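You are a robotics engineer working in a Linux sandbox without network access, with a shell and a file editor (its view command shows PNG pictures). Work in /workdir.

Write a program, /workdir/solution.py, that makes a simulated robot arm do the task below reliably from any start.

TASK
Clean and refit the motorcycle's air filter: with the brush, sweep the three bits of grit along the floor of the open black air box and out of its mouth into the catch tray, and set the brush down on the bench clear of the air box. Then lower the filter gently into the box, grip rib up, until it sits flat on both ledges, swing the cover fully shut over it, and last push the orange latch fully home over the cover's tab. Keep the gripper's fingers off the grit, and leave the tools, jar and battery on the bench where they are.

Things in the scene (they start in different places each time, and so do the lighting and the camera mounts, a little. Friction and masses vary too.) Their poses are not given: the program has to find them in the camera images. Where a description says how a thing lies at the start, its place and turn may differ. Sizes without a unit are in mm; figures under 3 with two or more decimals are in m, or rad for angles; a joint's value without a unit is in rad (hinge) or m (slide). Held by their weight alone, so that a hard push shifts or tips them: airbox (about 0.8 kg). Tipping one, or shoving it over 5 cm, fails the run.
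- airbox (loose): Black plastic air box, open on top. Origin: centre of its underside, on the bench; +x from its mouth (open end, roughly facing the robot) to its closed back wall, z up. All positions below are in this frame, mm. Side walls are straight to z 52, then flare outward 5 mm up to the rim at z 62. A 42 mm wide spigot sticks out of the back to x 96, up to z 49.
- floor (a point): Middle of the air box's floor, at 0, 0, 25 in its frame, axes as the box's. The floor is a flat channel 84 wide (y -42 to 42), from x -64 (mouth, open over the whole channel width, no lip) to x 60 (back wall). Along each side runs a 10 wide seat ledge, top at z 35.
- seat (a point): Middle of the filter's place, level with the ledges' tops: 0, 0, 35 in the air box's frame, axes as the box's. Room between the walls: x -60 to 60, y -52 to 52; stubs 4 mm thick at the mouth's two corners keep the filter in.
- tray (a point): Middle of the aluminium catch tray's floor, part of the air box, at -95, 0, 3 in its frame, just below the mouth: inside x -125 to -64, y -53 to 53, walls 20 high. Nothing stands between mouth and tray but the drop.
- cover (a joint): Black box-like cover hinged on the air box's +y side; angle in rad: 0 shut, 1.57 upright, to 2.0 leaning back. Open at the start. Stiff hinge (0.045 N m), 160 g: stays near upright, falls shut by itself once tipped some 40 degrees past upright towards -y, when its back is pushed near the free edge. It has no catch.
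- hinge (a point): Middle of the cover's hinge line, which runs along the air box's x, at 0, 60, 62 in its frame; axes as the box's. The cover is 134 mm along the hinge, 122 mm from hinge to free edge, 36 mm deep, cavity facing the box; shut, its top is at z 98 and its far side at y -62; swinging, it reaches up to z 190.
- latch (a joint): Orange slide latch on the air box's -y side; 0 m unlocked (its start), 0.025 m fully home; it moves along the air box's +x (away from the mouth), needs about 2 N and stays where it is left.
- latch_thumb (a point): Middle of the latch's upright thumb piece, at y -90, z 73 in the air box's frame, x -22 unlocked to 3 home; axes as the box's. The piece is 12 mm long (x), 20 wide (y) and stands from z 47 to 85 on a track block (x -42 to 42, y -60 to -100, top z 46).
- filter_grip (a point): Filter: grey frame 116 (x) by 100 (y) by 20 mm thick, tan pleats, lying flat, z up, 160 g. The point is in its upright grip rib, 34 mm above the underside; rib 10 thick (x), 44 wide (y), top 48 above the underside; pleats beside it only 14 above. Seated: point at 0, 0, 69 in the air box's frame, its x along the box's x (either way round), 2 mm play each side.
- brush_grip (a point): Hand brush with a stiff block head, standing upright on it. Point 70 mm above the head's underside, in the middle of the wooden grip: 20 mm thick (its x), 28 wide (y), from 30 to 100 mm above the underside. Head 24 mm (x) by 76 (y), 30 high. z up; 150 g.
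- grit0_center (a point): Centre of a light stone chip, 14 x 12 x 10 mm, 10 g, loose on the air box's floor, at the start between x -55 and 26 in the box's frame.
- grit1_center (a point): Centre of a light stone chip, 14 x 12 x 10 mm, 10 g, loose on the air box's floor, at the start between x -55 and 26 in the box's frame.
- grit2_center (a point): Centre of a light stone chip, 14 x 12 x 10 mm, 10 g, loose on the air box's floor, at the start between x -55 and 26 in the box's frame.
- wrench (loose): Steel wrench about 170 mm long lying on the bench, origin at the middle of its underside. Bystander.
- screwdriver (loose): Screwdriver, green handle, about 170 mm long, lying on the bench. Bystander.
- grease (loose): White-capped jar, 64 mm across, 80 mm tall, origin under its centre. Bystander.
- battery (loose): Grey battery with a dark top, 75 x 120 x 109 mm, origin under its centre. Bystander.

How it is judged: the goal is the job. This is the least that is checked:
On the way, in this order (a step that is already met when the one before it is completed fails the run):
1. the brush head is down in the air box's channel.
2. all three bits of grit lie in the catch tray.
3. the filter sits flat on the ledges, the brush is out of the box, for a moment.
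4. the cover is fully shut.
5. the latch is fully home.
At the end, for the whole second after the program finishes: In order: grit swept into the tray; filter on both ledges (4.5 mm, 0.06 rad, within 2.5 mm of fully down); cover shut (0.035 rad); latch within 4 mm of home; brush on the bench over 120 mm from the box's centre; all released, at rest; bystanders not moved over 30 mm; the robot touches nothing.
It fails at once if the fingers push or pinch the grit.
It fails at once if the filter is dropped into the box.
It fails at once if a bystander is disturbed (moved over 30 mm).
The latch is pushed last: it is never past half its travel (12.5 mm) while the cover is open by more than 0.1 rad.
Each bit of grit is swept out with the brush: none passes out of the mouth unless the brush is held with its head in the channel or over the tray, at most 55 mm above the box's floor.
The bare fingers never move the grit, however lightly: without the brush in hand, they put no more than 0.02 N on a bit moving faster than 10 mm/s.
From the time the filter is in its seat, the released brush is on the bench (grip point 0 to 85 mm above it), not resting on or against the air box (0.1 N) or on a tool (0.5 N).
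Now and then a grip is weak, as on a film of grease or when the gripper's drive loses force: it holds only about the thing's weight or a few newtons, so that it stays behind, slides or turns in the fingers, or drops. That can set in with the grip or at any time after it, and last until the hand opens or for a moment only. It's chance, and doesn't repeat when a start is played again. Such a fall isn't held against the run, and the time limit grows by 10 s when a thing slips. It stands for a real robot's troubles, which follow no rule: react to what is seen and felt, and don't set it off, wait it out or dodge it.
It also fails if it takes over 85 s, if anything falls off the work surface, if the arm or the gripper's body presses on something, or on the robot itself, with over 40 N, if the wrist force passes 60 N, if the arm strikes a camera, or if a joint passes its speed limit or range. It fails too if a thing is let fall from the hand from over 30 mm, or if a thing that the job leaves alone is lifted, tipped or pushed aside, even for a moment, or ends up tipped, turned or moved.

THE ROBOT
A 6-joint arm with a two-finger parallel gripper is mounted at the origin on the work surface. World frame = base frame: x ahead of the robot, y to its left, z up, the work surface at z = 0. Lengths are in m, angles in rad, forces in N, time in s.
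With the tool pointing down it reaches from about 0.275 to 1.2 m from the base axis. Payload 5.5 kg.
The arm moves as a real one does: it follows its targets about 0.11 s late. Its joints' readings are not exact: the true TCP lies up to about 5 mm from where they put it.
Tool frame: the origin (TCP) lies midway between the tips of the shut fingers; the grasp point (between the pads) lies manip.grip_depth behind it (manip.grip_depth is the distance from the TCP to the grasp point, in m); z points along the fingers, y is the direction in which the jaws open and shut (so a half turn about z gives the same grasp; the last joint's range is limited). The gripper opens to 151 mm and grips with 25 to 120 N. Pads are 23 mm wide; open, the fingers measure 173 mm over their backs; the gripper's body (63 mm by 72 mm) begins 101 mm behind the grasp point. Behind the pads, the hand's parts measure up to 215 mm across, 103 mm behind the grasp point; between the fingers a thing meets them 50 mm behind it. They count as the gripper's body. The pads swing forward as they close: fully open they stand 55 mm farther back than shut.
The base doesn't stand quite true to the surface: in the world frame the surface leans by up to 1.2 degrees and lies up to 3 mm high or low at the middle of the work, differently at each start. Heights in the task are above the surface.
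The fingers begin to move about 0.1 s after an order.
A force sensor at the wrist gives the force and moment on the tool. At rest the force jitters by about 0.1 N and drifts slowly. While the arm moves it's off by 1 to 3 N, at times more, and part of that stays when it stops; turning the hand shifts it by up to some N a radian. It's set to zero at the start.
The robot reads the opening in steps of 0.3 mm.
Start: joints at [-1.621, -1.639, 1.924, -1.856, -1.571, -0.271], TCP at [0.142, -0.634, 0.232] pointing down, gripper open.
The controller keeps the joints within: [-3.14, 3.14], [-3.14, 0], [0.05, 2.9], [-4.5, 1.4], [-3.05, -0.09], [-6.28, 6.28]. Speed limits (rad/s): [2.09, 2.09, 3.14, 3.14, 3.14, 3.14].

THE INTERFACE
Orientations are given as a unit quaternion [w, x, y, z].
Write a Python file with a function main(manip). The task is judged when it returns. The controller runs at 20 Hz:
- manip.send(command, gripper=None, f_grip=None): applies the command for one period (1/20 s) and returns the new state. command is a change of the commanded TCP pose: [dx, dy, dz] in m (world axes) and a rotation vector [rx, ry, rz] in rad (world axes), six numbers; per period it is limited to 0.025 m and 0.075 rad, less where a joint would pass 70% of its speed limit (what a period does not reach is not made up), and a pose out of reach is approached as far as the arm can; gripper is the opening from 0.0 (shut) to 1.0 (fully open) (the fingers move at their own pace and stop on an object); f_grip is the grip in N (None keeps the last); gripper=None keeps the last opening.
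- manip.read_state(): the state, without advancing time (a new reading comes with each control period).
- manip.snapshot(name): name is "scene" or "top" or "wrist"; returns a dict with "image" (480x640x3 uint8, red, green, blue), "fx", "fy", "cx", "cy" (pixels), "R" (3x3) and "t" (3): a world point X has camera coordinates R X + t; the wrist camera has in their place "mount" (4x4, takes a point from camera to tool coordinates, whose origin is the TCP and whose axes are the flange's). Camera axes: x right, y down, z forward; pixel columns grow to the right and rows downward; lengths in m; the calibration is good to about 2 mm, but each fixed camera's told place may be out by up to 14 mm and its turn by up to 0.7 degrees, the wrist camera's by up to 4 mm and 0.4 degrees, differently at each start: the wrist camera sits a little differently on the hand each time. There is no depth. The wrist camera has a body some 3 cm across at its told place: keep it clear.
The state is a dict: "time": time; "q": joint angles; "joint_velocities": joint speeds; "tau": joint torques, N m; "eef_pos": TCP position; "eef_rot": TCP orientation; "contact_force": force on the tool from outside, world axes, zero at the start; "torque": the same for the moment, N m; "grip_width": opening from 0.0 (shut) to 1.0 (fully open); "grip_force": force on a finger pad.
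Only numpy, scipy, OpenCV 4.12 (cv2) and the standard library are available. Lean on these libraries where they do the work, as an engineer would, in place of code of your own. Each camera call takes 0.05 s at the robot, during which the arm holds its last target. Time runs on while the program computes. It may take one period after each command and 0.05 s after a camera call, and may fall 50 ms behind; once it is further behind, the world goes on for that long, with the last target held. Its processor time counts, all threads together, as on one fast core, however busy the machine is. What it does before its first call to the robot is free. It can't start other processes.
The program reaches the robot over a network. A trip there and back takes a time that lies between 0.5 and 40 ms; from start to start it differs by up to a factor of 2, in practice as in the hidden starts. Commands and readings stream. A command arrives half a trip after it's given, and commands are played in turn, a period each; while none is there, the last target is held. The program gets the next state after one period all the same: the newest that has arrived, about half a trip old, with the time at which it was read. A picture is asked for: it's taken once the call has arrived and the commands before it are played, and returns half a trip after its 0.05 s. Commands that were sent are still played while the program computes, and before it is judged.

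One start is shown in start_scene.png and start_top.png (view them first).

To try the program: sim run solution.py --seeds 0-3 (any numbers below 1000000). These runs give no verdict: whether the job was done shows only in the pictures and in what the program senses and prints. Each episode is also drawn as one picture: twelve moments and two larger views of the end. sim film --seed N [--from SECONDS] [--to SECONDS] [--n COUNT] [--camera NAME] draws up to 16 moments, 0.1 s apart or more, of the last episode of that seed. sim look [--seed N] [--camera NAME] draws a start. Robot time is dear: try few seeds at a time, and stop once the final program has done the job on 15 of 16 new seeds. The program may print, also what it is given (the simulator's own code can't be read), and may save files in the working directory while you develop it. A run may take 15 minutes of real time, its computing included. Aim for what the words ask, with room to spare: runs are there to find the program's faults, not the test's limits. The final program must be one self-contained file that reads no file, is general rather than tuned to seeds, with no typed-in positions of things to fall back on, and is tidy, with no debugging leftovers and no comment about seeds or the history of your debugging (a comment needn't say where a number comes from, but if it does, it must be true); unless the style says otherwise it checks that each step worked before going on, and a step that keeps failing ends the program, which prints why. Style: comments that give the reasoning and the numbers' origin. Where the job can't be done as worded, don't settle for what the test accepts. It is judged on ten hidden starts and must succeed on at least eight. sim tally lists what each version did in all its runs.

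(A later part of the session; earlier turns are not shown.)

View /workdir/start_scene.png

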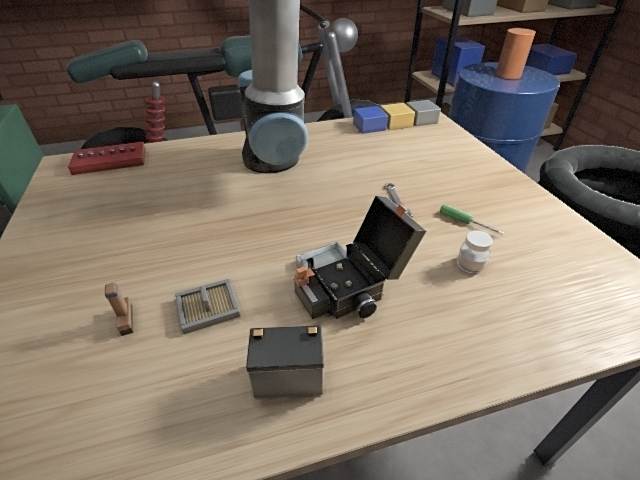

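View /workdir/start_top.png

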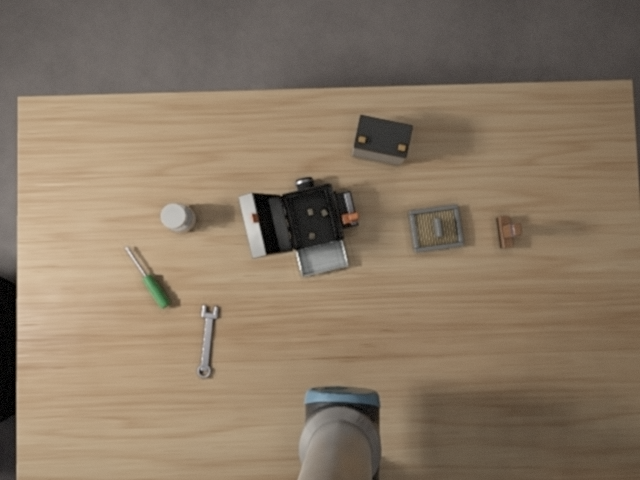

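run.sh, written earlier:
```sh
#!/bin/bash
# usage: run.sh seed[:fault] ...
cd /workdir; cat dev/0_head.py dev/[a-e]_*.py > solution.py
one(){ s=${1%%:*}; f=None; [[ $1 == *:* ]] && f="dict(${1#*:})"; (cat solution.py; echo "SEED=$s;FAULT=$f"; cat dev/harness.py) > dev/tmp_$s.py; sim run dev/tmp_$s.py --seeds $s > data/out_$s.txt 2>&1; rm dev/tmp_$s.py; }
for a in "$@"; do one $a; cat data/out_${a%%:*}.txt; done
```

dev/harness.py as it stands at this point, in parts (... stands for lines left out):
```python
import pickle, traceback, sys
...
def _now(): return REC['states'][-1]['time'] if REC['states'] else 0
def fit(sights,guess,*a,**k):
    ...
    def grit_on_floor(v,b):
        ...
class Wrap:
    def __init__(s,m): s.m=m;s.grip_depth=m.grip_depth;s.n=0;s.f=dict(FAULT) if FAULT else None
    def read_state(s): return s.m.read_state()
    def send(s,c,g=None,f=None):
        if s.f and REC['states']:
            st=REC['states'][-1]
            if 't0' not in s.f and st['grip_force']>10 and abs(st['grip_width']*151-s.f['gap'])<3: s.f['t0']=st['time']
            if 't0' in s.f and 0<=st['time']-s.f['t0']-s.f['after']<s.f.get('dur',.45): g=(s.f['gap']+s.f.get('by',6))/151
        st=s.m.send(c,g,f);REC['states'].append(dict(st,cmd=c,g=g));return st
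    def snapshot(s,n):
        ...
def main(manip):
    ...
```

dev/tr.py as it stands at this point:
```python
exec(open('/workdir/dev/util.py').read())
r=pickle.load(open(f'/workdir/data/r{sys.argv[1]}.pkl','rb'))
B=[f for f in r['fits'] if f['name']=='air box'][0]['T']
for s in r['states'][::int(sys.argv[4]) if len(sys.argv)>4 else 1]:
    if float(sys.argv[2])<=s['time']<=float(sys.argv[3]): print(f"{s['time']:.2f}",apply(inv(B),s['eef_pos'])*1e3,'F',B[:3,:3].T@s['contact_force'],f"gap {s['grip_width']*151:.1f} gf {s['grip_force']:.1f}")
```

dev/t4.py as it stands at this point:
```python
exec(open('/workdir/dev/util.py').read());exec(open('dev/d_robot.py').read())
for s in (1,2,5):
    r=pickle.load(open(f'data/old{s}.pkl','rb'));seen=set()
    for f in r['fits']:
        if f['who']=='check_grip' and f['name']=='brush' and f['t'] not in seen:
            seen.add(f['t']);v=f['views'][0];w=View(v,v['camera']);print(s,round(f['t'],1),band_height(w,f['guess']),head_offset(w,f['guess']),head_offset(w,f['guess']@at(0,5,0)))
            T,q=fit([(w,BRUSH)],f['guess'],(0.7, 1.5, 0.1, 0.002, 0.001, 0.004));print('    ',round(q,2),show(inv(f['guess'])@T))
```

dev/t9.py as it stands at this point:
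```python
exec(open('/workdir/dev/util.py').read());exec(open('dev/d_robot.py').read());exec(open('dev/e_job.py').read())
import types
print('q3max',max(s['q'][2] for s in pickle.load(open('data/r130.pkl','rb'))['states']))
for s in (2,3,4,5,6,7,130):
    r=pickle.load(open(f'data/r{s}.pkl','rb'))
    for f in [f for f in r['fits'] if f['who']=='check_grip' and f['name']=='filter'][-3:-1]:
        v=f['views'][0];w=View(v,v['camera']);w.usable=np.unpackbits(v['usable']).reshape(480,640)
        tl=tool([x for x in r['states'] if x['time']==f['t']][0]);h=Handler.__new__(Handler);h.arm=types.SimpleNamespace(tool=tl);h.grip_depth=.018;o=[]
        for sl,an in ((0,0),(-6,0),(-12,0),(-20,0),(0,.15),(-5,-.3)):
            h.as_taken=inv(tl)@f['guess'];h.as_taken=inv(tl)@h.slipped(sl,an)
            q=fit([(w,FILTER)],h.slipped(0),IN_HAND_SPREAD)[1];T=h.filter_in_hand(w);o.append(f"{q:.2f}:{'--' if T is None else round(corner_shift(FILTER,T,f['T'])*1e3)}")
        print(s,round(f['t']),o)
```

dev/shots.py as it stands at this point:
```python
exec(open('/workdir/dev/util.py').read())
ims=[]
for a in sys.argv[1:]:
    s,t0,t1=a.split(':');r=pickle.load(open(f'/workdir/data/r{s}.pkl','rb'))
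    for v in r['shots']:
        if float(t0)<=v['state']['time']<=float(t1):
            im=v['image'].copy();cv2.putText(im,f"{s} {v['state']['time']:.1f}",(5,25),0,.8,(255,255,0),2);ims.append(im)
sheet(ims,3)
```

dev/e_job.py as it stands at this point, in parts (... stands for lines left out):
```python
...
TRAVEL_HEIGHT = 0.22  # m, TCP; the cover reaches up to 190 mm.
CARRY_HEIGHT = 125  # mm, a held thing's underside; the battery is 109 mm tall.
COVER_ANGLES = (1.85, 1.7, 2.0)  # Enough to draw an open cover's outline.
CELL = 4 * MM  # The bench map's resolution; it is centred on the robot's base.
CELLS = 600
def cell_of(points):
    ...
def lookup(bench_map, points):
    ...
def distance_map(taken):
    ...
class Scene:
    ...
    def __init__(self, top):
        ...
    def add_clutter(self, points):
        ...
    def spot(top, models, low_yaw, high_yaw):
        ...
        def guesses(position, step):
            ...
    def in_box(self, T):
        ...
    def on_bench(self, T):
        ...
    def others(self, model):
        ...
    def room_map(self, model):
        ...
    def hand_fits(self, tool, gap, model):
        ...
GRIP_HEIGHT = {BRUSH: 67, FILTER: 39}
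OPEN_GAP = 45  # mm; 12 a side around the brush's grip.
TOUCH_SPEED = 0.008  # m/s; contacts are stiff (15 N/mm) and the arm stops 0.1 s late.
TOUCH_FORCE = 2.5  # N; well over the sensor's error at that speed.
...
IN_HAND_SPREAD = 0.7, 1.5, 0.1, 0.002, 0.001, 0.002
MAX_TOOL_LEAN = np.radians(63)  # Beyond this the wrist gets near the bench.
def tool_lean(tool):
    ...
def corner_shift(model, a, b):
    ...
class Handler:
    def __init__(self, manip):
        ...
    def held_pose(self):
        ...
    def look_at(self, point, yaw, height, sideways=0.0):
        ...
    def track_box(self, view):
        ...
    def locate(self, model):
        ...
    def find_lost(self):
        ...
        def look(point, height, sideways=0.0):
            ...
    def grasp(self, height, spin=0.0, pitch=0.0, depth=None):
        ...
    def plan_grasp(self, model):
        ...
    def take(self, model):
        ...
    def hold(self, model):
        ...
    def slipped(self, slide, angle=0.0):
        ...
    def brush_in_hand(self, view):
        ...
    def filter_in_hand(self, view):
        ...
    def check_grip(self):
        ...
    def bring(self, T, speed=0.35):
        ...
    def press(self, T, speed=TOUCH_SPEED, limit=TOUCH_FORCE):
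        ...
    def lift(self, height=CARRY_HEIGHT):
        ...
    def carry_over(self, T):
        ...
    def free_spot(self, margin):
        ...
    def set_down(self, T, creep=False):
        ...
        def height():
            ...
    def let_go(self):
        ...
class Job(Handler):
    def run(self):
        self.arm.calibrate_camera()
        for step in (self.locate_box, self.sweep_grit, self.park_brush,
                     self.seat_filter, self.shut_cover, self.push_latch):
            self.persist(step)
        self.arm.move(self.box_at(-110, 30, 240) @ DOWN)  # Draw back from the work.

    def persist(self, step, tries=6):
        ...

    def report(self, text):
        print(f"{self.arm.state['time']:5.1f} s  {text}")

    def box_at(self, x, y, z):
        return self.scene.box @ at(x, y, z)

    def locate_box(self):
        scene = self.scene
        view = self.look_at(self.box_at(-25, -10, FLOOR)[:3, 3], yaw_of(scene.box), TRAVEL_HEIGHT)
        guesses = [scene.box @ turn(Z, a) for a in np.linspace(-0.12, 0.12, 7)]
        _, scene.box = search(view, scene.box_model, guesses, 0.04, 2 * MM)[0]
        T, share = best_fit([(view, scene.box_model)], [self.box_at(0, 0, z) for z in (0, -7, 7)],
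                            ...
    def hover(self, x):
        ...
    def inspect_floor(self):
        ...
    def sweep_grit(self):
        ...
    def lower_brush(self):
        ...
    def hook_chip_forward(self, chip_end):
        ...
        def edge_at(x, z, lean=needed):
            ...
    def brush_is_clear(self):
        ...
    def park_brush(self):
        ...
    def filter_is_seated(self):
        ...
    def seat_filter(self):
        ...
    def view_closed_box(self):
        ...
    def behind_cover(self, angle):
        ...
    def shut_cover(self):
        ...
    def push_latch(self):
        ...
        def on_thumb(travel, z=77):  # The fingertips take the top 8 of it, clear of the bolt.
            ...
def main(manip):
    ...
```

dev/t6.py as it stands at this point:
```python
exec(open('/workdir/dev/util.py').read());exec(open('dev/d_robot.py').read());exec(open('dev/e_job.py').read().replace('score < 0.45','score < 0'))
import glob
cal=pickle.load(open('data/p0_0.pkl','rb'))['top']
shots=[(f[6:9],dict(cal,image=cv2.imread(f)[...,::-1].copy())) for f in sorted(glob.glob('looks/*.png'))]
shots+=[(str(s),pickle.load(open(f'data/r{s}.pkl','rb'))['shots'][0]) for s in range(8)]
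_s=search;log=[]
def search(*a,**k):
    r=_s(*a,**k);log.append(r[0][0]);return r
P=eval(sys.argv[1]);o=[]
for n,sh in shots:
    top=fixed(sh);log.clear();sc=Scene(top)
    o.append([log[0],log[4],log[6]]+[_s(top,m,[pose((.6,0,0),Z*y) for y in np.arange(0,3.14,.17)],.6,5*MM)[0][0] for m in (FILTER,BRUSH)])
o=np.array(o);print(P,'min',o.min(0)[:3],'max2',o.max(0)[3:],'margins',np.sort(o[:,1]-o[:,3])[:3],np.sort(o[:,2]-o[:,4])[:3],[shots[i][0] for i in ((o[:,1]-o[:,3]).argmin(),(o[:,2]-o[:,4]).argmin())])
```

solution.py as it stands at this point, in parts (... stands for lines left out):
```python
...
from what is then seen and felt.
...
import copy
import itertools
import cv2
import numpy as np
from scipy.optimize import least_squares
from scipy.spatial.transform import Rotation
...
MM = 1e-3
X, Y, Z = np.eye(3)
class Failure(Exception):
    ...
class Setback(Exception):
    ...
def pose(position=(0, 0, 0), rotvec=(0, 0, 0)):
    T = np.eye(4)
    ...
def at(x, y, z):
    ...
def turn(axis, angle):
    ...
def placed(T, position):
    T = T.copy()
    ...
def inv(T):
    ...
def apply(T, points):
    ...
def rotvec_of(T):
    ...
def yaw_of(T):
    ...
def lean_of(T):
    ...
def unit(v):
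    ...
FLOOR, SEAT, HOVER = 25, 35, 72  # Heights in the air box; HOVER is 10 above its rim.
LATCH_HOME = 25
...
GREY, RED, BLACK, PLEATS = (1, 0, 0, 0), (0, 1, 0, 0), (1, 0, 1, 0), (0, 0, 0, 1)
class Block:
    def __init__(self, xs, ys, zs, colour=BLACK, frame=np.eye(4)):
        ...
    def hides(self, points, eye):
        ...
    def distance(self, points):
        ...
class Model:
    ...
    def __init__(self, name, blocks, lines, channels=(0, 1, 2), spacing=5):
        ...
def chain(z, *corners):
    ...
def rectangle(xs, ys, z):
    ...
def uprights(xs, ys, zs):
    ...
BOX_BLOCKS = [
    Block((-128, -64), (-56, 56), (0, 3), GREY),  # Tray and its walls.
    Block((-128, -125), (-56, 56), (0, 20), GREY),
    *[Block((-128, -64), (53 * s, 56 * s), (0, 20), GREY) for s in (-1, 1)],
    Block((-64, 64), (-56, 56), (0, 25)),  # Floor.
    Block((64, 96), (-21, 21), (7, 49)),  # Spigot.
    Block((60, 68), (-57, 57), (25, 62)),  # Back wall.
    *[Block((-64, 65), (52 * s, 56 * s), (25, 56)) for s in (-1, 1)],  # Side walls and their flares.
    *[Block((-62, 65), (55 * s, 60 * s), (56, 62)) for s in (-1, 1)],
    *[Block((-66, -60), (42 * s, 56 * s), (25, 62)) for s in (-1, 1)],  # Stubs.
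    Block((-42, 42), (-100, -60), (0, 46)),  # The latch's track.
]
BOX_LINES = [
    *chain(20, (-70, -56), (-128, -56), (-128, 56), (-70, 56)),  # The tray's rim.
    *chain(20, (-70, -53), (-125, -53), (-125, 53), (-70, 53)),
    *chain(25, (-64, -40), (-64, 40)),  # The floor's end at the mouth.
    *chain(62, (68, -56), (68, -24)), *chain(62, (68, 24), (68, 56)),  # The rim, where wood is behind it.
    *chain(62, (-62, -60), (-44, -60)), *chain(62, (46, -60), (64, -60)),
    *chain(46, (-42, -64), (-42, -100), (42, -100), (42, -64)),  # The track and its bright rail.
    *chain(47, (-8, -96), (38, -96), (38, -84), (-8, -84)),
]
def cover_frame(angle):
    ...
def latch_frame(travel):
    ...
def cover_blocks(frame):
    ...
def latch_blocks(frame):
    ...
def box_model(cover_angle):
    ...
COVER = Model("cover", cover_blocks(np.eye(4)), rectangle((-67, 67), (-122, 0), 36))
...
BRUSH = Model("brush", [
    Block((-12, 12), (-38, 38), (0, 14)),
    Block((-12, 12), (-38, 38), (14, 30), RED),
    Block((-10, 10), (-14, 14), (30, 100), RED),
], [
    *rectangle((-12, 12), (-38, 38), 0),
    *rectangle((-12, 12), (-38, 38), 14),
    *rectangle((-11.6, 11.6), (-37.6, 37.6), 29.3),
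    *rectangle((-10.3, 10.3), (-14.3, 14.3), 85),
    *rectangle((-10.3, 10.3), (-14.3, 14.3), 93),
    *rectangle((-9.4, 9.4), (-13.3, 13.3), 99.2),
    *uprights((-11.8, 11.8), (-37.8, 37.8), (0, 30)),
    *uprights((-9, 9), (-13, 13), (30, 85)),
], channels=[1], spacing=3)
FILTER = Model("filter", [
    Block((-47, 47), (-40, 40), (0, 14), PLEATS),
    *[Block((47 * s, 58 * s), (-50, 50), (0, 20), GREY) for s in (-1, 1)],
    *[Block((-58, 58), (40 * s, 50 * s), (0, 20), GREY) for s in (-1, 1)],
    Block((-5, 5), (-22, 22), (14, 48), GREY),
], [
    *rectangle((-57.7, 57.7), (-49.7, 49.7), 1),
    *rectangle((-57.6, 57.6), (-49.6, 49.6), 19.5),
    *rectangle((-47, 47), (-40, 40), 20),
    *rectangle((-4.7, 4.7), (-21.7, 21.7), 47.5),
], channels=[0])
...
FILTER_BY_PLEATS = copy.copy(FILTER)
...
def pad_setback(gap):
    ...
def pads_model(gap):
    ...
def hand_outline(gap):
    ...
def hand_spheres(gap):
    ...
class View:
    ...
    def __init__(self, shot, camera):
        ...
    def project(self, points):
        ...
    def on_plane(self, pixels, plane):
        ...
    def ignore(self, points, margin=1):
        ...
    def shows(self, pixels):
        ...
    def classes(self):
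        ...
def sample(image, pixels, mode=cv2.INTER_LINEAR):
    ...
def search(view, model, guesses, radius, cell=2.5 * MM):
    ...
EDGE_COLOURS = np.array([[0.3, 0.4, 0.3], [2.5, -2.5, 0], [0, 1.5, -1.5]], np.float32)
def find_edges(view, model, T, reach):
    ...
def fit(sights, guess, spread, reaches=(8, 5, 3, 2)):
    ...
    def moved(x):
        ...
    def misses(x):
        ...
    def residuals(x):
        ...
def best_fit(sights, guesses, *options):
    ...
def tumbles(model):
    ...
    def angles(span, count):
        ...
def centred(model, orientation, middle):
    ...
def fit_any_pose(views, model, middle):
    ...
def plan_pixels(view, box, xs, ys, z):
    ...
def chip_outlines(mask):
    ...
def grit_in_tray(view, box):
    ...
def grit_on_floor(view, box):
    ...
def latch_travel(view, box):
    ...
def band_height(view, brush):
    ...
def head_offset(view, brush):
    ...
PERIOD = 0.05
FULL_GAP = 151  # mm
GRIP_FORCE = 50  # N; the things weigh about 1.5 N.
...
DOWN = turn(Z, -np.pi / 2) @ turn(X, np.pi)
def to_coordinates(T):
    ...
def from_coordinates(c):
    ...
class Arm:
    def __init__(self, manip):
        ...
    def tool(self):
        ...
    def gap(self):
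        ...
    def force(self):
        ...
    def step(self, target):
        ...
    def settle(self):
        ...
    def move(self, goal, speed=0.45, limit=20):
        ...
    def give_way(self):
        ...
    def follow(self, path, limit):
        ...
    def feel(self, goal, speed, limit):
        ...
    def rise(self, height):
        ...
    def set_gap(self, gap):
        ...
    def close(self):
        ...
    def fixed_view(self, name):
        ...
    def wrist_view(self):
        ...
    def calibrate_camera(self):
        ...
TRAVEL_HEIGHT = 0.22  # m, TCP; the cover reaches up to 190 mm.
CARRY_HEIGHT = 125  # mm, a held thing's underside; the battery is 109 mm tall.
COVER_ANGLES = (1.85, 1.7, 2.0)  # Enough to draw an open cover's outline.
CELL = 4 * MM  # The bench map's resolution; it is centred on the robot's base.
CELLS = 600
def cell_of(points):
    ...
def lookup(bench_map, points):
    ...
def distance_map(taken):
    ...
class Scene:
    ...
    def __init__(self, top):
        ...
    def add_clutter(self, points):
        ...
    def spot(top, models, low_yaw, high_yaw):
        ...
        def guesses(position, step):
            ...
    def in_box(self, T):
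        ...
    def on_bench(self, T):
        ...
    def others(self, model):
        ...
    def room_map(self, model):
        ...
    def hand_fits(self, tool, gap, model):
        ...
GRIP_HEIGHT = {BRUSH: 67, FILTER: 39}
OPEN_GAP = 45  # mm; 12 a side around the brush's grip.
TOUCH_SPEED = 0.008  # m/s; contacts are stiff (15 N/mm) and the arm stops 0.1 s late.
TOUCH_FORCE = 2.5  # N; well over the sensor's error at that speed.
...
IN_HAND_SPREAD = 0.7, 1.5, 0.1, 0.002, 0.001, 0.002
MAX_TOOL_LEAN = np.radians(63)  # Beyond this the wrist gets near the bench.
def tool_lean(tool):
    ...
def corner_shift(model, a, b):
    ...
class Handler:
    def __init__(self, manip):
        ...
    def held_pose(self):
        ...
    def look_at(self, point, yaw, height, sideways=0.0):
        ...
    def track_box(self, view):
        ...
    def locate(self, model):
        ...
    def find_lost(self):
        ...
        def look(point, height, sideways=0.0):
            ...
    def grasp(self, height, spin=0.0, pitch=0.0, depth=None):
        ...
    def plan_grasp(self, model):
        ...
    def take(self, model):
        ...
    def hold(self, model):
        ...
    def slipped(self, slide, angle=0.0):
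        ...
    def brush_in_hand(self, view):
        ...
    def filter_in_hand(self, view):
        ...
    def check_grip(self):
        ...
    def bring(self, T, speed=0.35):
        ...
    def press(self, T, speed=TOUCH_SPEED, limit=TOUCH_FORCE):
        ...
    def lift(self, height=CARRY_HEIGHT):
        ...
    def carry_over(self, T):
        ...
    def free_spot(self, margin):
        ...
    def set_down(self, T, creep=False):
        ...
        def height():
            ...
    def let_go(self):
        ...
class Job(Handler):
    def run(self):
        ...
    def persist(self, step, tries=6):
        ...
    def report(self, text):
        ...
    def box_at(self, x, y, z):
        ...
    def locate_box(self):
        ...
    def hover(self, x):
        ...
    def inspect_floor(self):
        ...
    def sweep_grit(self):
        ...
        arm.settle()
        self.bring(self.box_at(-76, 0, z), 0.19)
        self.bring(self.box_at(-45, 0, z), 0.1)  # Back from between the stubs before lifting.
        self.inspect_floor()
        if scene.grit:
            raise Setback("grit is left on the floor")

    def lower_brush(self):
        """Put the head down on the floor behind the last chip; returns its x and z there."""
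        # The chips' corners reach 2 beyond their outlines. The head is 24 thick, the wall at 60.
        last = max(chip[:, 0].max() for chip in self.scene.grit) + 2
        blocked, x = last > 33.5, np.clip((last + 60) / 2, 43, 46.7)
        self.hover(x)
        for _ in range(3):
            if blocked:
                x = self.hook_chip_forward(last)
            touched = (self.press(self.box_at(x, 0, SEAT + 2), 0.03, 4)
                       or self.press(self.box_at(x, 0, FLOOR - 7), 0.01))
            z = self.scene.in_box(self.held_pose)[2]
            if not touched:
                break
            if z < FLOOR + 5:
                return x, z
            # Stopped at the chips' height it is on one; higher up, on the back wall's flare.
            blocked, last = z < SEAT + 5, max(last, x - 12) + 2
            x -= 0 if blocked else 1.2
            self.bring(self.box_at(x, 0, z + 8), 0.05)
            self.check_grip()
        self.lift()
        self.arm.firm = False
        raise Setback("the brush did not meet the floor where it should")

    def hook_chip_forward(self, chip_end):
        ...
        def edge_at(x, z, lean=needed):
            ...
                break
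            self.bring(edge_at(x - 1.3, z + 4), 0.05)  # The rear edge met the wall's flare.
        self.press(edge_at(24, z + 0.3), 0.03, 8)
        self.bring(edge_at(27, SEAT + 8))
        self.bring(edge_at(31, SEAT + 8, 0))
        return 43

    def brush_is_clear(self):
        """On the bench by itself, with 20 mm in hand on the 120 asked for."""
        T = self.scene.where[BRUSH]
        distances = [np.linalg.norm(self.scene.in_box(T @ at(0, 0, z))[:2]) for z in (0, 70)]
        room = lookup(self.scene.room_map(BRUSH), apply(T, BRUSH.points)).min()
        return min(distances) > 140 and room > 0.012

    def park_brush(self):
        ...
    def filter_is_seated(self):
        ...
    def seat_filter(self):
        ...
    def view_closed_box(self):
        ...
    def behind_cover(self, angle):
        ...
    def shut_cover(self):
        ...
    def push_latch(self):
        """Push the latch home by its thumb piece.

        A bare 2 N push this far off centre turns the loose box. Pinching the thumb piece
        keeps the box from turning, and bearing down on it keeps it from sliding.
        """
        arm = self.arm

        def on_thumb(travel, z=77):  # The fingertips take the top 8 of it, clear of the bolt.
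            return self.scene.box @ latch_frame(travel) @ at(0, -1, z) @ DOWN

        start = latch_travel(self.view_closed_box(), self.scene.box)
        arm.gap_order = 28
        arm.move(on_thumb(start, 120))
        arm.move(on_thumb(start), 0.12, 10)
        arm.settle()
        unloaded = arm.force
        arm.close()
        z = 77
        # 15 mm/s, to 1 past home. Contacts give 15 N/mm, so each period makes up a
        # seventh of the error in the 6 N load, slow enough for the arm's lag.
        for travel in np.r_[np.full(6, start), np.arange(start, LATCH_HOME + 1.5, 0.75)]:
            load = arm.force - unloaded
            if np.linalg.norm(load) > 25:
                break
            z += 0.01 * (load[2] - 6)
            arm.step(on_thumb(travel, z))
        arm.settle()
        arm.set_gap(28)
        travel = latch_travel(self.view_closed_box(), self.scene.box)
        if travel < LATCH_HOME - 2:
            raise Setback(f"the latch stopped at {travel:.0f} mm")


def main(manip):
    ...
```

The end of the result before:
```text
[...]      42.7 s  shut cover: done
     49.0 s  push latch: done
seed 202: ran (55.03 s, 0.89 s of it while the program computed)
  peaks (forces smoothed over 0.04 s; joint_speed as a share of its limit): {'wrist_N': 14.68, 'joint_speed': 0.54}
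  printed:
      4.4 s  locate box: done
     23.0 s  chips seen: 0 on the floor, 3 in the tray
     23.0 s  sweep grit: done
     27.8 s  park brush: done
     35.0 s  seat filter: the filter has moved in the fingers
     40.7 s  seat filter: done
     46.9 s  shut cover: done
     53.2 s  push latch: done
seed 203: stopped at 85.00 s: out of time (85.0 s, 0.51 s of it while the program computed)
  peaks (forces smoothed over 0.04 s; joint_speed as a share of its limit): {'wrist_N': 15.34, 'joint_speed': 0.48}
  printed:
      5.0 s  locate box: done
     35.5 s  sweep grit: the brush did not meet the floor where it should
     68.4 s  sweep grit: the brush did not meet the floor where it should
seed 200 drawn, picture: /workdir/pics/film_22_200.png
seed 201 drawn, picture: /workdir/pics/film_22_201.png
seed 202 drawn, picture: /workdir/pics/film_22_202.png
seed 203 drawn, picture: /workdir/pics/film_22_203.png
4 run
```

```bash
cd /workdir; a=$(sim film --seed 200 --from 13 --to 30 --n 16 --camera wrist | awk '{print $2}'); b=$(sim film --seed 203 --from 13 --to 30 --n 16 --camera wrist| awk '{print $2}'); c=$(sim film --seed 202 --from 31.5 --to 36 --n 12 --camera wrist| awk '{print $2}'); cp $a m.png; cp $b m2.png; cp $c m3.png; sim tally; ls -lt pics | head -20
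```

View /workdir/m.png

View /workdir/m2.png

View /workdir/m3.png

```text
versions 1-7: 7 runs
version 8, dev/tmp_5.py: 1 runs, on seeds 5; peak wrist force 13 N, highest fall 5 mm, largest shift of a thing to be left alone 0 mm
version 9, dev/tmp_2.py: 1 runs, on seeds 2; peak wrist force 16 N, highest fall 6 mm, largest shift of a thing to be left alone 0 mm
version 10, dev/tmp_3.py: 1 runs, on seeds 3; peak wrist force 16 N, highest fall 6 mm, largest shift of a thing to be left alone 0 mm
version 11, dev/tmp_4.py: 1 runs, on seeds 4; peak wrist force 16 N, highest fall 101 mm, largest shift of a thing to be left alone 0 mm
version 12, dev/tmp_6.py: 1 runs, on seeds 6; peak wrist force 33 N, highest fall 11 mm, largest shift of a thing to be left alone 0 mm
version 13, dev/tmp_7.py: 1 runs, on seeds 7; peak wrist force 13 N, highest fall 58 mm, largest shift of a thing to be left alone 0 mm
version 14, dev/tmp_5.py: 1 runs, on seeds 5; peak wrist force 13 N, highest fall 6 mm, largest shift of a thing to be left alone 0 mm
version 15, dev/tmp_130.py: 1 runs, on seeds 130; peak wrist force 15 N, highest fall 8 mm, largest shift of a thing to be left alone 0 mm
version 16, dev/tmp_7.py: 1 runs, on seeds 7; peak wrist force 14 N, highest fall 28 mm, largest shift of a thing to be left alone 0 mm
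version 17, dev/tmp_7.py: 1 runs, on seeds 7; peak wrist force 13 N, highest fall 31 mm, largest shift of a thing to be left alone 0 mm
version 18, dev/tmp_130.py: 1 runs, on seeds 130; peak wrist force 16 N, highest fall 8 mm, largest shift of a thing to be left alone 0 mm
version 19, solution.py as it stands: 4 runs, on seeds 200-203; peak wrist force 17 N, highest fall 8 mm, largest shift of a thing to be left alone 0 mm
total 63944
-rw-r--r-- 1 agent agent 1292158 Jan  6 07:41 part_5_202.png
-rw-r--r-- 1 agent agent 1731182 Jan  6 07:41 part_4_203.png
-rw-r--r-- 1 agent agent 1770914 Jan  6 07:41 part_3_200.png
-rw-r--r-- 1 agent agent 1798915 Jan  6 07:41 film_22_203.png
-rw-r--r-- 1 agent agent 1831185 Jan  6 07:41 film_22_202.png
-rw-r--r-- 1 agent agent 1866475 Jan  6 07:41 film_22_201.png
-rw-r--r-- 1 agent agent 1929715 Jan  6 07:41 film_22_200.png
-rw-r--r-- 1 agent agent 1774884 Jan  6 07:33 film_18_130.png
-rw-r--r-- 1 agent agent 1823088 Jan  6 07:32 film_17_7.png
-rw-r--r-- 1 agent agent 1768066 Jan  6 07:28 film_16_7.png
-rw-r--r-- 1 agent agent 1757229 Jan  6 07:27 film_15_130.png
-rw-r--r-- 1 agent agent 1811512 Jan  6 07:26 film_14_5.png
-rw-r--r-- 1 agent agent  339873 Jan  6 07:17 look_50.png
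-rw-r--r-- 1 agent agent  339755 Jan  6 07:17 look_49.png
-rw-r--r-- 1 agent agent  353943 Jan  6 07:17 look_48.png
-rw-r--r-- 1 agent agent  338783 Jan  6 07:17 look_47.png
-rw-r--r-- 1 agent agent  353923 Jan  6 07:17 look_46.png
-rw-r--r-- 1 agent agent  337719 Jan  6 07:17 look_45.png
-rw-r--r-- 1 agent agent  342478 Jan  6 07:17 look_44.png
```

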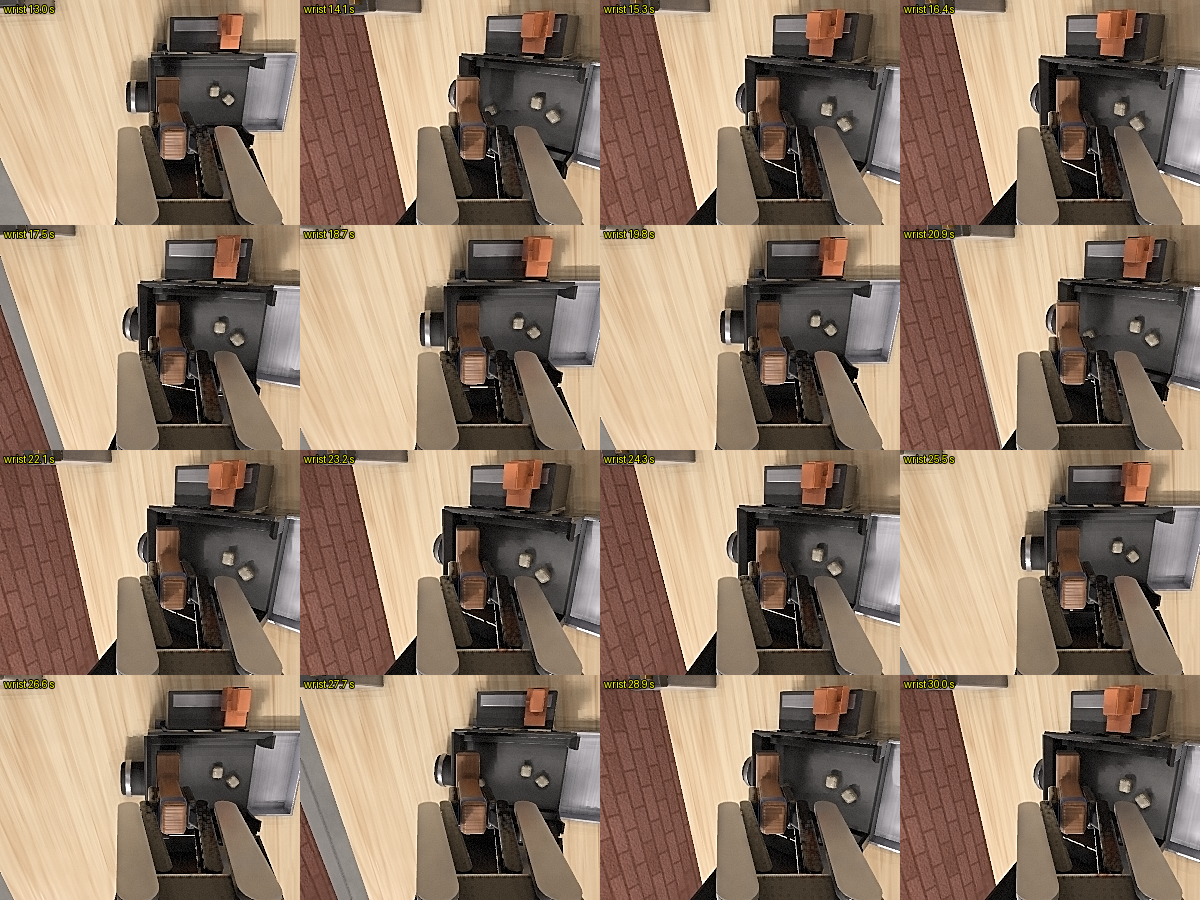

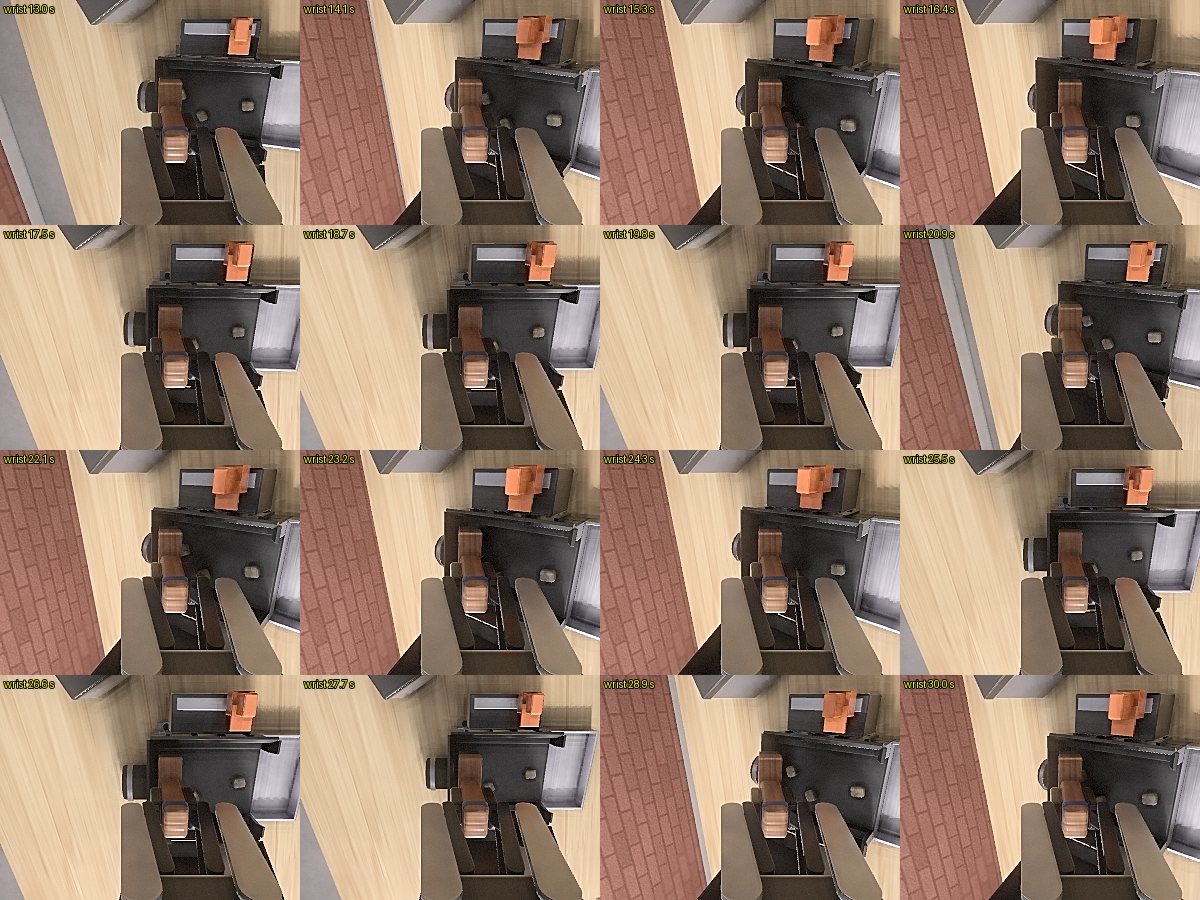

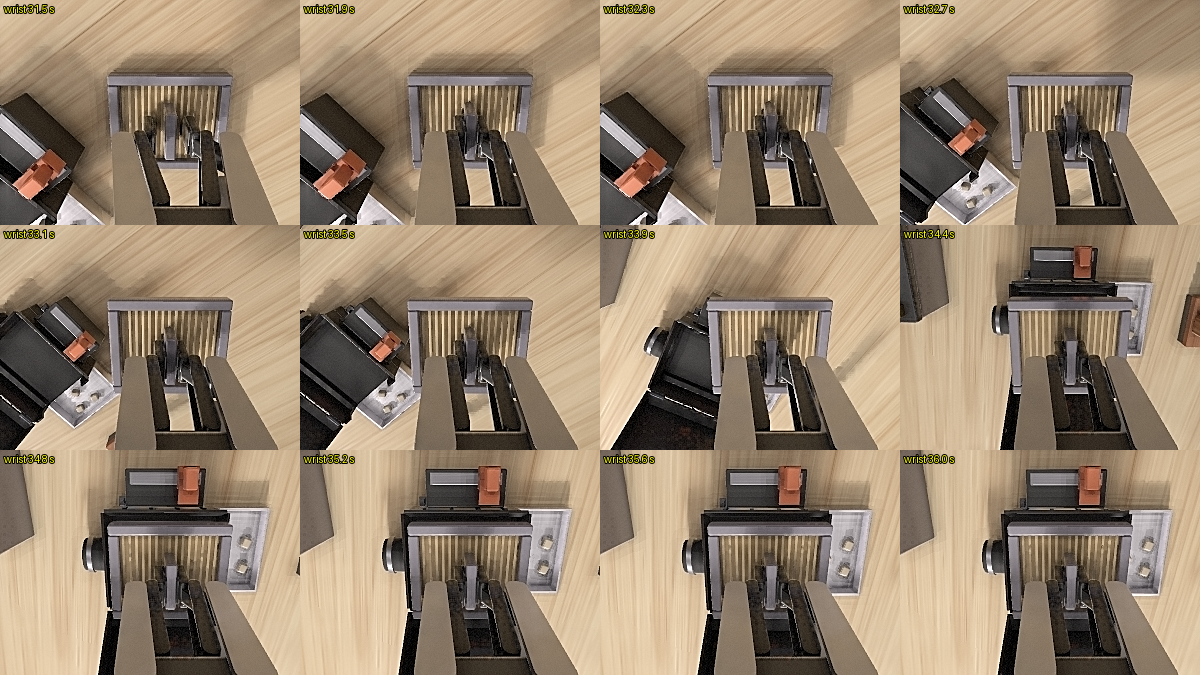

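```bash
cd /workdir; python3 - <<'E'
exec(open('dev/ed.py').read())
rep('dev/harness.py',"        st=s.m.send(c,g,f);","        if s.f and _now()>s.f.get('stop',999): raise Failure('dev stop')\n        st=s.m.send(c,g,f);")
rep('dev/harness.py',"if s.f and REC['states']:","if s.f and 'gap' in s.f and REC['states']:")
E
dev/run.sh 200:stop=5.1 203:stop=5.1 >/dev/null; for s in $(seq 140 179); do p=$(sim look --seed $s --camera top | awk '{print $2}'); cp $p looks/$s.png; done
cat > dev/t10.py <<'E'
exec(open('/workdir/dev/util.py').read());exec(open('dev/d_robot.py').read());exec(open('dev/e_job.py').read())
import glob
ims=[]
for s in (200,203,2,4):
    r=pickle.load(open(f'data/r{s}.pkl','rb'));f=max([f for f in r['fits'] if f['who']=='locate_box'],key=lambda f:f['q']);v=f['views'][0];w=View(v,v['camera'])
    print(s,[(g.mean(0),float(g[:,0].max())) for g in grit_on_floor(w,f['T'])])
    p=sample(w.image,plan_pixels(w,f['T'],np.arange(-70,70,.2),np.arange(-55,55,.2),30));p=(255*(p/255)**.5).astype('u1')
    for x in range(-60,61,10): p[::8,(x+70)*5]=(0,255,0)
    ims.append(p)
sheet(ims,2)
cal=pickle.load(open('data/p0_0.pkl','rb'))['top'];o=[]
for n,sh in [(f[6:9],dict(cal,image=cv2.imread(f)[...,::-1].copy())) for f in sorted(glob.glob('looks/*.png'))]+[(s,pickle.load(open(f'data/r{s}.pkl','rb'))['shots'][0]) for s in (200,203,2,4)]:
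    try: sc=Scene(fixed(sh))
    except Failure as e: print(n,e);continue
    w=fixed(sh);T,q=fit([(w,sc.box_model)],sc.box,(10,10,30,.02,.02,.1),(4,3,2));g=grit_on_floor(w,T)
    if g: o.append((round(max(c.mean(0)[0] for c in g)),n,round(max(abs(c.mean(0)[1]) for c in g))))
print(sorted(o)[::-1])
E
python3 dev/t10.py
```

View /workdir/m.png

```text
200 [(array([36.41, 28.67]), 41.5), (array([38.22, 13.49]), 46.0), (array([-39.18,   3.26]), -31.5), (array([-19.56,  -7.75]), -13.5)]
203 [(array([11.32, 18.14]), 18.5), (array([-41.96,  -0.46]), -35.0), (array([40.94, -7.63]), 48.0)]
2 [(array([-38.6 ,  14.07]), -31.0), (array([29.42,  2.31]), 37.0), (array([-17.23, -12.31]), -11.0)]
4 [(array([25.07, 16.55]), 32.5), (array([-12.22,   2.52]), -5.5), (array([-38.43,  -7.91]), -32.0)]
Traceback (most recent call last):
  File "/workdir/dev/t10.py", line 17, in <module>
    print(sorted(o)[::-1])
          ~~~~~~^^^
TypeError: '<' not supported between instances of 'int' and 'str'
```

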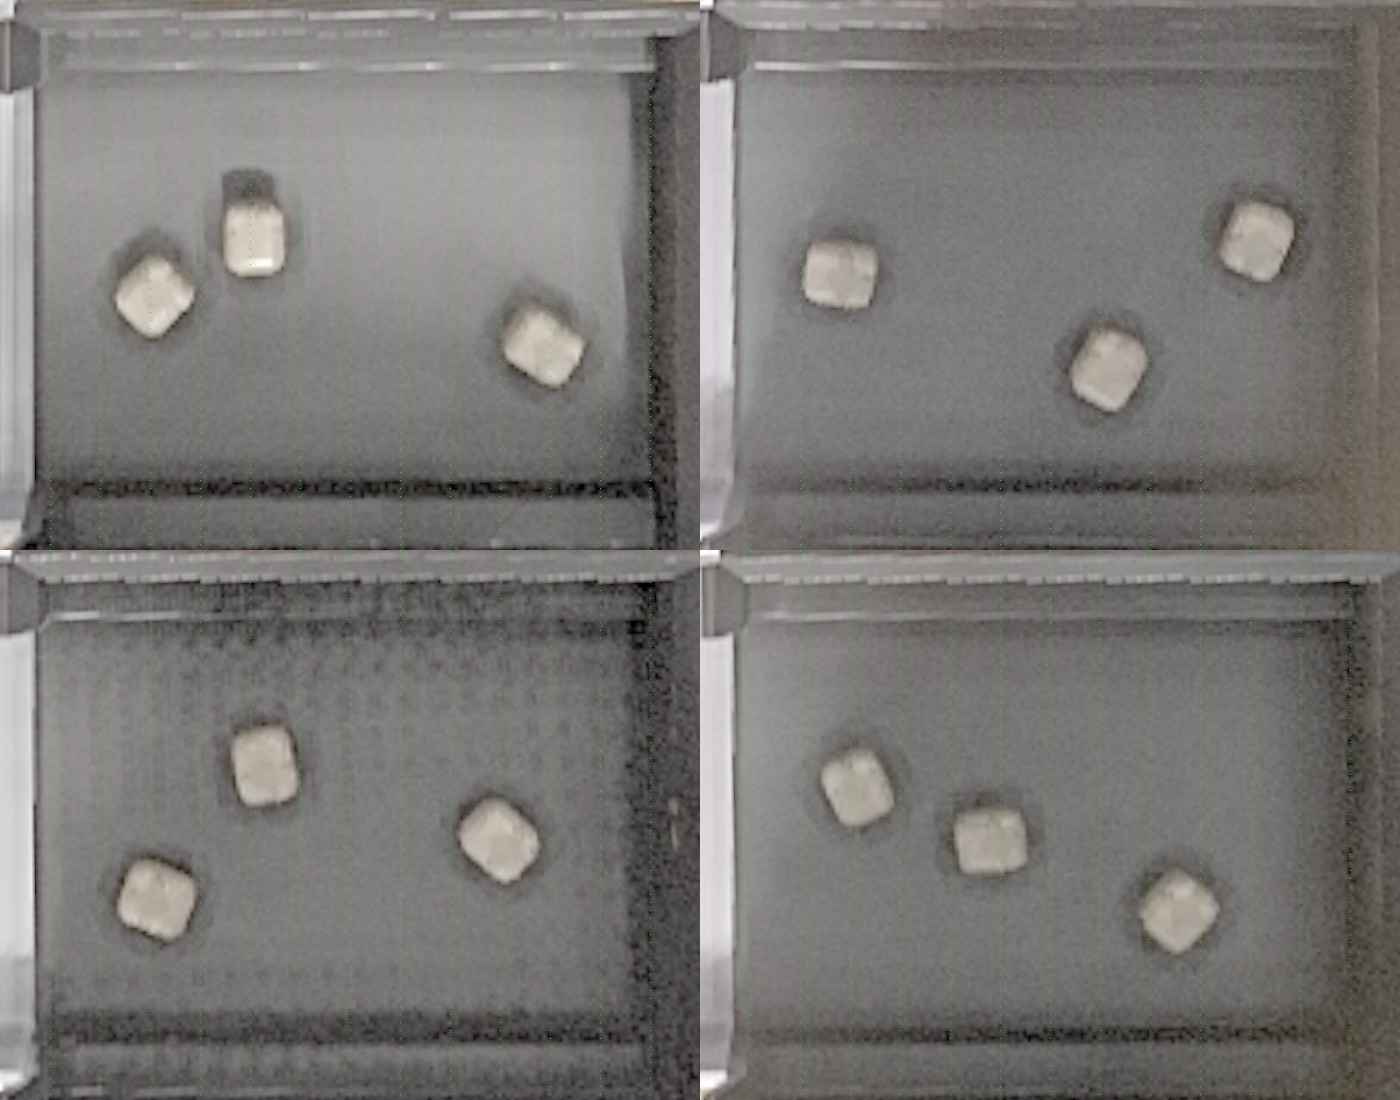

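```bash
cd /workdir; sed -i 's/for c in g)),n,round/for c in g)),str(n),round/' dev/t10.py; python3 dev/t10.py | tail -n +5
```

```text
[(53, '118', 42), (47, '107', 25), (46, '135', 22), (45, '167', 9), (44, '178', 12), (44, '175', 12), (42, '203', 19), (42, '104', 20), (41, '200', 11), (41, '176', 13), (40, '117', 13), (40, '108', 42), (36, '131', 33), (35, '172', 23), (35, '143', 24), (33, '109', 33), (32, '120', 13), (31, '2', 17), (31, '150', 18), (31, '142', 27), (31, '140', 33), (30, '148', 29), (30, '141', 20), (29, '163', 23), (29, '149', 11), (28, '177', 21), (28, '134', 20), (28, '113', 34), (27, '4', 18), (27, '173', 24), (26, '116', 6), (25, '111', 24), (25, '110', 27), (25, '103', 4), (24, '124', 30), (23, '123', 21), (23, '106', 28), (22, '155', 19), (22, '115', 23), (22, '101', 29), (21, '137', 5), (20, '157', 29), (20, '156', 25), (20, '139', 34), (20, '129', 21), (19, '164', 27), (19, '130', 33), (18, '169', 17), (18, '127', 29), (17, '161', 19), (17, '112', 20), (16, '166', 29), (16, '121', 29), (15, '154', 17), (15, '152', 26), (15, '128', 14), (15, '105', 22), (15, '102', 15), (14, '119', 33), (14, '114', 25), (13, '179', 30), (13, '171', 9), (13, '170', 32), (13, '158', 27), (12, '159', 7), (12, '151', 8), (12, '146', 26), (12, '100', 18), (11, '145', 27), (11, '132', 33), (11, '126', 23), (10, '168', 21), (10, '162', 31), (9, '160', 3), (9, '133', 15), (8, '147', 32), (8, '144', 27), (3, '165', 30), (-1, '153', 31), (-11, '174', 10), (-11, '122', 29), (-16, '125', 23), (-17, '136', 23), (-18, '138', 11)]
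```

```bash
cd /workdir; python3 - <<'E'
exec(open('dev/ed.py').read())
rep(R,"    def rise(",'''    def bear_down(self, path, unloaded, load):
        """Go along a level path, raised or lowered so as to press down with load.

        Contacts give up to 15 N/mm, so each period makes up at most a seventh of
        the error, which is slow enough for the arm's lag. A jam ends the move.
        """
        lift = 0.0
        for target in path:
            force = self.force - unloaded
            if np.linalg.norm(force) > load + 20:
                break
            lift += 0.01 * (force[2] - load)
            self.step(at(0, 0, lift) @ target)
        self.settle()

    def rise(''')
sub(J,"        z = 77\n","        arm.set_gap(28)",'''        # A moment for the load to settle, then 15 mm/s to 1 past home.
        travels = np.r_[np.full(6, start), np.arange(start, LATCH_HOME + 1.5, 0.75)]
        arm.bear_down(map(on_thumb, travels), unloaded, 6)
''')
sub(J,"    def lower_brush","    def brush_is_clear",'''    def grit_end(self):
        """How far back the grit reaches. The chips' corners go up to 2 beyond their outlines."""
        return max((chip[:, 0].max() for chip in self.scene.grit), default=0) + 2

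    def lower_brush(self):
        """Put the head down on the floor behind the last chip; returns its x and z there."""
        # The head is 24 thick and the back wall at 60; it needs over 1 of play on each side.
        blocked, x = self.grit_end() > 33.5, np.clip((self.grit_end() + 60) / 2, 43, 46.7)
        self.hover(x)
        for _ in range(3):
            if blocked:
                self.draw_grit_forward(max(self.grit_end(), 34))
                x = 45
                self.bring(self.box_at(x, 0, SEAT + 8))
            touched = (self.press(self.box_at(x, 0, SEAT + 3), 0.03, 4)
                       or self.press(self.box_at(x, 0, FLOOR - 7), 0.01))
            z = self.scene.in_box(self.held_pose)[2]
            if not touched:
                break
            if z < FLOOR + 5:
                return x, z
            # Stopped at the chips' height it is on one; higher up, on the back wall's flare.
            blocked = z < SEAT + 7
            if blocked:
                self.inspect_floor()
                self.hover(x)
            else:
                x -= 1.2
                self.bring(self.box_at(x, 0, z + 5), 0.05)
        self.lift()
        self.arm.firm = False
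        raise Setback("the brush did not meet the floor where it should")

    def draw_grit_forward(self, end):
        """Make room for the head where a chip, reaching to x = end, is too near the back wall.

        Leaning back over the wall, the head's underside slopes down behind the chip's top
        edge. Laid lightly on that edge, it grips the chip better than the floor does.
        """
        # The head's back must clear the top of the straight wall (x 60, z 52), and its
        # lowest edge, some 19 further down, should still be behind the chip.
        lean = np.clip(np.arctan((57.5 - end) / 19), np.radians(10), np.radians(25))

        def edge_at(z, drawn=0.0):
            x = 59 - (52 - z) * np.tan(lean) - drawn
            return self.box_at(x, 0, z) @ turn(Y, lean) @ at(-12, 0, 0)

        self.bring(edge_at(52, 8), 0.1)
        self.bring(edge_at(SEAT + 7), 0.05)
        self.arm.settle()
        unloaded = self.arm.force
        for back_off in (0, 1.2):
            self.press(edge_at(FLOOR + 3, back_off), limit=2)
            z = self.scene.in_box(self.held_pose @ at(12, 0, 0))[2]
            if z < SEAT + 3:  # Any higher, it has met the wall.
                break
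            self.bring(edge_at(z + 1, 1.2), 0.05)
        start, forward = self.arm.target, -self.scene.box[:3, 0] * MM
        self.arm.bear_down((pose(forward * mm) @ start for mm in np.arange(0, end - 23, 1.25)), unloaded, 1.5)
        self.lift(SEAT + 8)

''')
E
dev/run.sh 200:stop=27 203:stop=27 107:stop=27 2>&1 | grep -v "^ *File\|dev stop"; python3 dev/tr.py 203 13.5 18.5 2
```

```text
seed 200: ran (28.34 s, 0.74 s of it while the program computed)
  peaks (forces smoothed over 0.04 s; joint_speed as a share of its limit): {'wrist_N': 14.56, 'joint_speed': 0.55}
  printed:
      5.0 s  locate box: done
     24.5 s  chips seen: 0 on the floor, 3 in the tray
     24.5 s  sweep grit: done
    peaks [(20.5, 18)]
    box moved [-0.13 -0.06  0.62] -0.0
    end 27.025
seed 200 drawn, picture: /workdir/pics/film_25_200.png
1 run
seed 203: ran (28.35 s, 0.85 s of it while the program computed)
  peaks (forces smoothed over 0.04 s; joint_speed as a share of its limit): {'wrist_N': 15.26, 'joint_speed': 0.48}
  printed:
      5.2 s  locate box: done
     24.2 s  chips seen: 0 on the floor, 3 in the tray
     24.2 s  sweep grit: done
    peaks [(9.0, 13), (20.2, 16)]
    box moved [-0.03 -0.09  0.27] -0.0
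    end 27.0167
seed 203 drawn, picture: /workdir/pics/film_26_203.png
1 run
seed 107: ran (28.36 s, 0.71 s of it while the program computed)
  peaks (forces smoothed over 0.04 s; joint_speed as a share of its limit): {'wrist_N': 8.66, 'joint_speed': 0.56}
  printed:
      4.5 s  locate box: done
     23.5 s  chips seen: 0 on the floor, 3 in the tray
     23.5 s  sweep grit: done
    peaks [(19.5, 9), (26.2, 10)]
    box moved [-0.44 -0.26  0.06] 0.0
    end 27.0417
seed 107 drawn, picture: /workdir/pics/film_27_107.png
1 run
13.53 [ 58.32   0.08 102.  ] F [ 0.37  0.23 -1.53] gap 18.5 gf 49.7
13.63 [ 59.02   0.13 100.73] F [-0.38 -0.06 -0.48] gap 18.5 gf 49.7
13.73 [60.33  0.17 97.43] F [ 0.17  0.46 -0.66] gap 18.5 gf 49.7
13.83 [61.61  0.16 93.76] F [-0.48  0.47 -1.81] gap 18.5 gf 49.7
13.93 [62.13  0.16 92.24] F [-0.39  0.15 -1.52] gap 18.5 gf 49.7
14.03 [62.29  0.17 92.09] F [-0.31  0.15 -1.36] gap 18.5 gf 49.7
14.13 [62.27  0.18 91.89] F [-0.39  0.06 -1.04] gap 18.5 gf 49.7
14.23 [62.01  0.18 91.26] F [-0.8   0.44 -1.49] gap 18.5 gf 49.7
14.33 [61.71  0.18 90.52] F [-0.69  0.21 -1.22] gap 18.5 gf 49.7
14.43 [61.41  0.17 89.78] F [-0.56  0.19 -1.28] gap 18.5 gf 49.7
14.53 [61.13  0.17 89.06] F [-0.44  0.22 -1.24] gap 18.5 gf 49.7
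14.63 [60.83  0.19 88.31] F [-0.18  0.2  -1.18] gap 18.5 gf 49.7
14.73 [60.54  0.18 87.57] F [-0.3   0.29 -1.39] gap 18.5 gf 49.7
14.83 [60.25  0.18 86.83] F [-0.57  0.31 -1.19] gap 18.5 gf 49.7
14.93 [59.95  0.18 86.1 ] F [-0.45 -0.01 -1.19] gap 18.5 gf 49.7
15.03 [59.66  0.18 85.35] F [-0.32  0.21 -1.23] gap 18.5 gf 49.7
15.13 [59.38  0.18 84.63] F [-0.35  0.33 -1.28] gap 18.5 gf 49.7
15.23 [59.09  0.17 83.89] F [-0.33 -0.06 -1.26] gap 18.5 gf 49.7
15.33 [58.8   0.18 83.15] F [-0.33  0.45 -1.43] gap 18.5 gf 49.7
15.43 [58.5   0.18 82.41] F [-0.36  0.09 -1.27] gap 18.5 gf 49.7
15.53 [58.22  0.18 81.69] F [-0.19  0.14 -1.31] gap 18.5 gf 49.7
15.63 [58.01  0.18 81.01] F [0.54 0.3  1.48] gap 18.5 gf 50.1
15.73 [58.    0.18 80.67] F [-0.02  0.14  4.3 ] gap 18.5 gf 50.6
15.83 [57.98  0.17 81.  ] F [0.62 0.37 1.08] gap 18.5 gf 50.1
15.93 [56.39  0.16 81.11] F [-0.05  0.22  0.21] gap 18.5 gf 50.0
16.03 [53.94  0.16 81.12] F [0.39 0.27 0.14] gap 18.5 gf 50.0
16.13 [51.42  0.16 81.12] F [ 0.31  0.17 -0.1 ] gap 18.5 gf 50.0
16.23 [48.9   0.17 81.11] F [0.28 0.26 0.02] gap 18.5 gf 50.0
16.33 [46.38  0.14 81.09] F [-0.09  0.31 -0.28] gap 18.5 gf 49.9
16.43 [43.87  0.14 81.07] F [-0.2  -0.09 -0.18] gap 18.5 gf 49.9
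16.53 [41.37  0.13 81.06] F [-0.39  0.12 -0.61] gap 18.5 gf 49.9
16.63 [38.84  0.14 81.04] F [-0.03  0.16 -0.81] gap 18.5 gf 49.9
16.73 [36.35  0.13 81.03] F [ 0.16  0.13 -0.82] gap 18.5 gf 49.9
16.83 [33.86  0.12 81.02] F [ 0.01  0.06 -0.57] gap 18.5 gf 49.9
16.93 [32.06  0.14 81.02] F [-0.21  0.39 -0.53] gap 18.5 gf 49.9
17.03 [31.77  0.14 81.03] F [ 0.02  0.21 -0.6 ] gap 18.5 gf 49.9
17.13 [31.48  0.12 82.13] F [-0.11  0.51 -2.99] gap 18.5 gf 49.8
17.23 [31.48  0.12 88.26] F [-0.57  0.12 -0.35] gap 18.5 gf 49.8
17.33 [32.25  0.07 92.46] F [ 1.07  0.37 -1.59] gap 18.5 gf 49.8
17.43 [33.57  0.02 92.67] F [ 0.71 -0.41 -2.56] gap 18.5 gf 49.8
17.53 [36.27  0.04 92.45] F [ 0.65  0.6  -2.  ] gap 18.5 gf 49.7
17.63 [39.54  0.11 92.37] F [-0.37  1.01 -1.9 ] gap 18.5 gf 49.7
17.73 [42.37  0.21 92.35] F [-0.64  1.01 -0.52] gap 18.5 gf 49.7
17.83 [44.    0.26 92.29] F [-1.89  0.24 -1.24] gap 18.5 gf 49.7
17.93 [44.63  0.26 92.35] F [-0.91  0.37 -1.28] gap 18.5 gf 49.7
18.03 [45.01  0.19 92.37] F [-0.18  0.33 -1.61] gap 18.5 gf 49.7
18.13 [45.19  0.16 92.36] F [-0.17  0.45 -1.26] gap 18.5 gf 49.7
18.23 [45.33  0.15 91.68] F [-0.18  0.19 -1.33] gap 18.5 gf 49.7
18.33 [45.3   0.13 89.47] F [-0.65  0.43 -1.29] gap 18.5 gf 49.7
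18.43 [45.13  0.13 87.61] F [-0.36  0.35 -1.99] gap 18.5 gf 49.7
```

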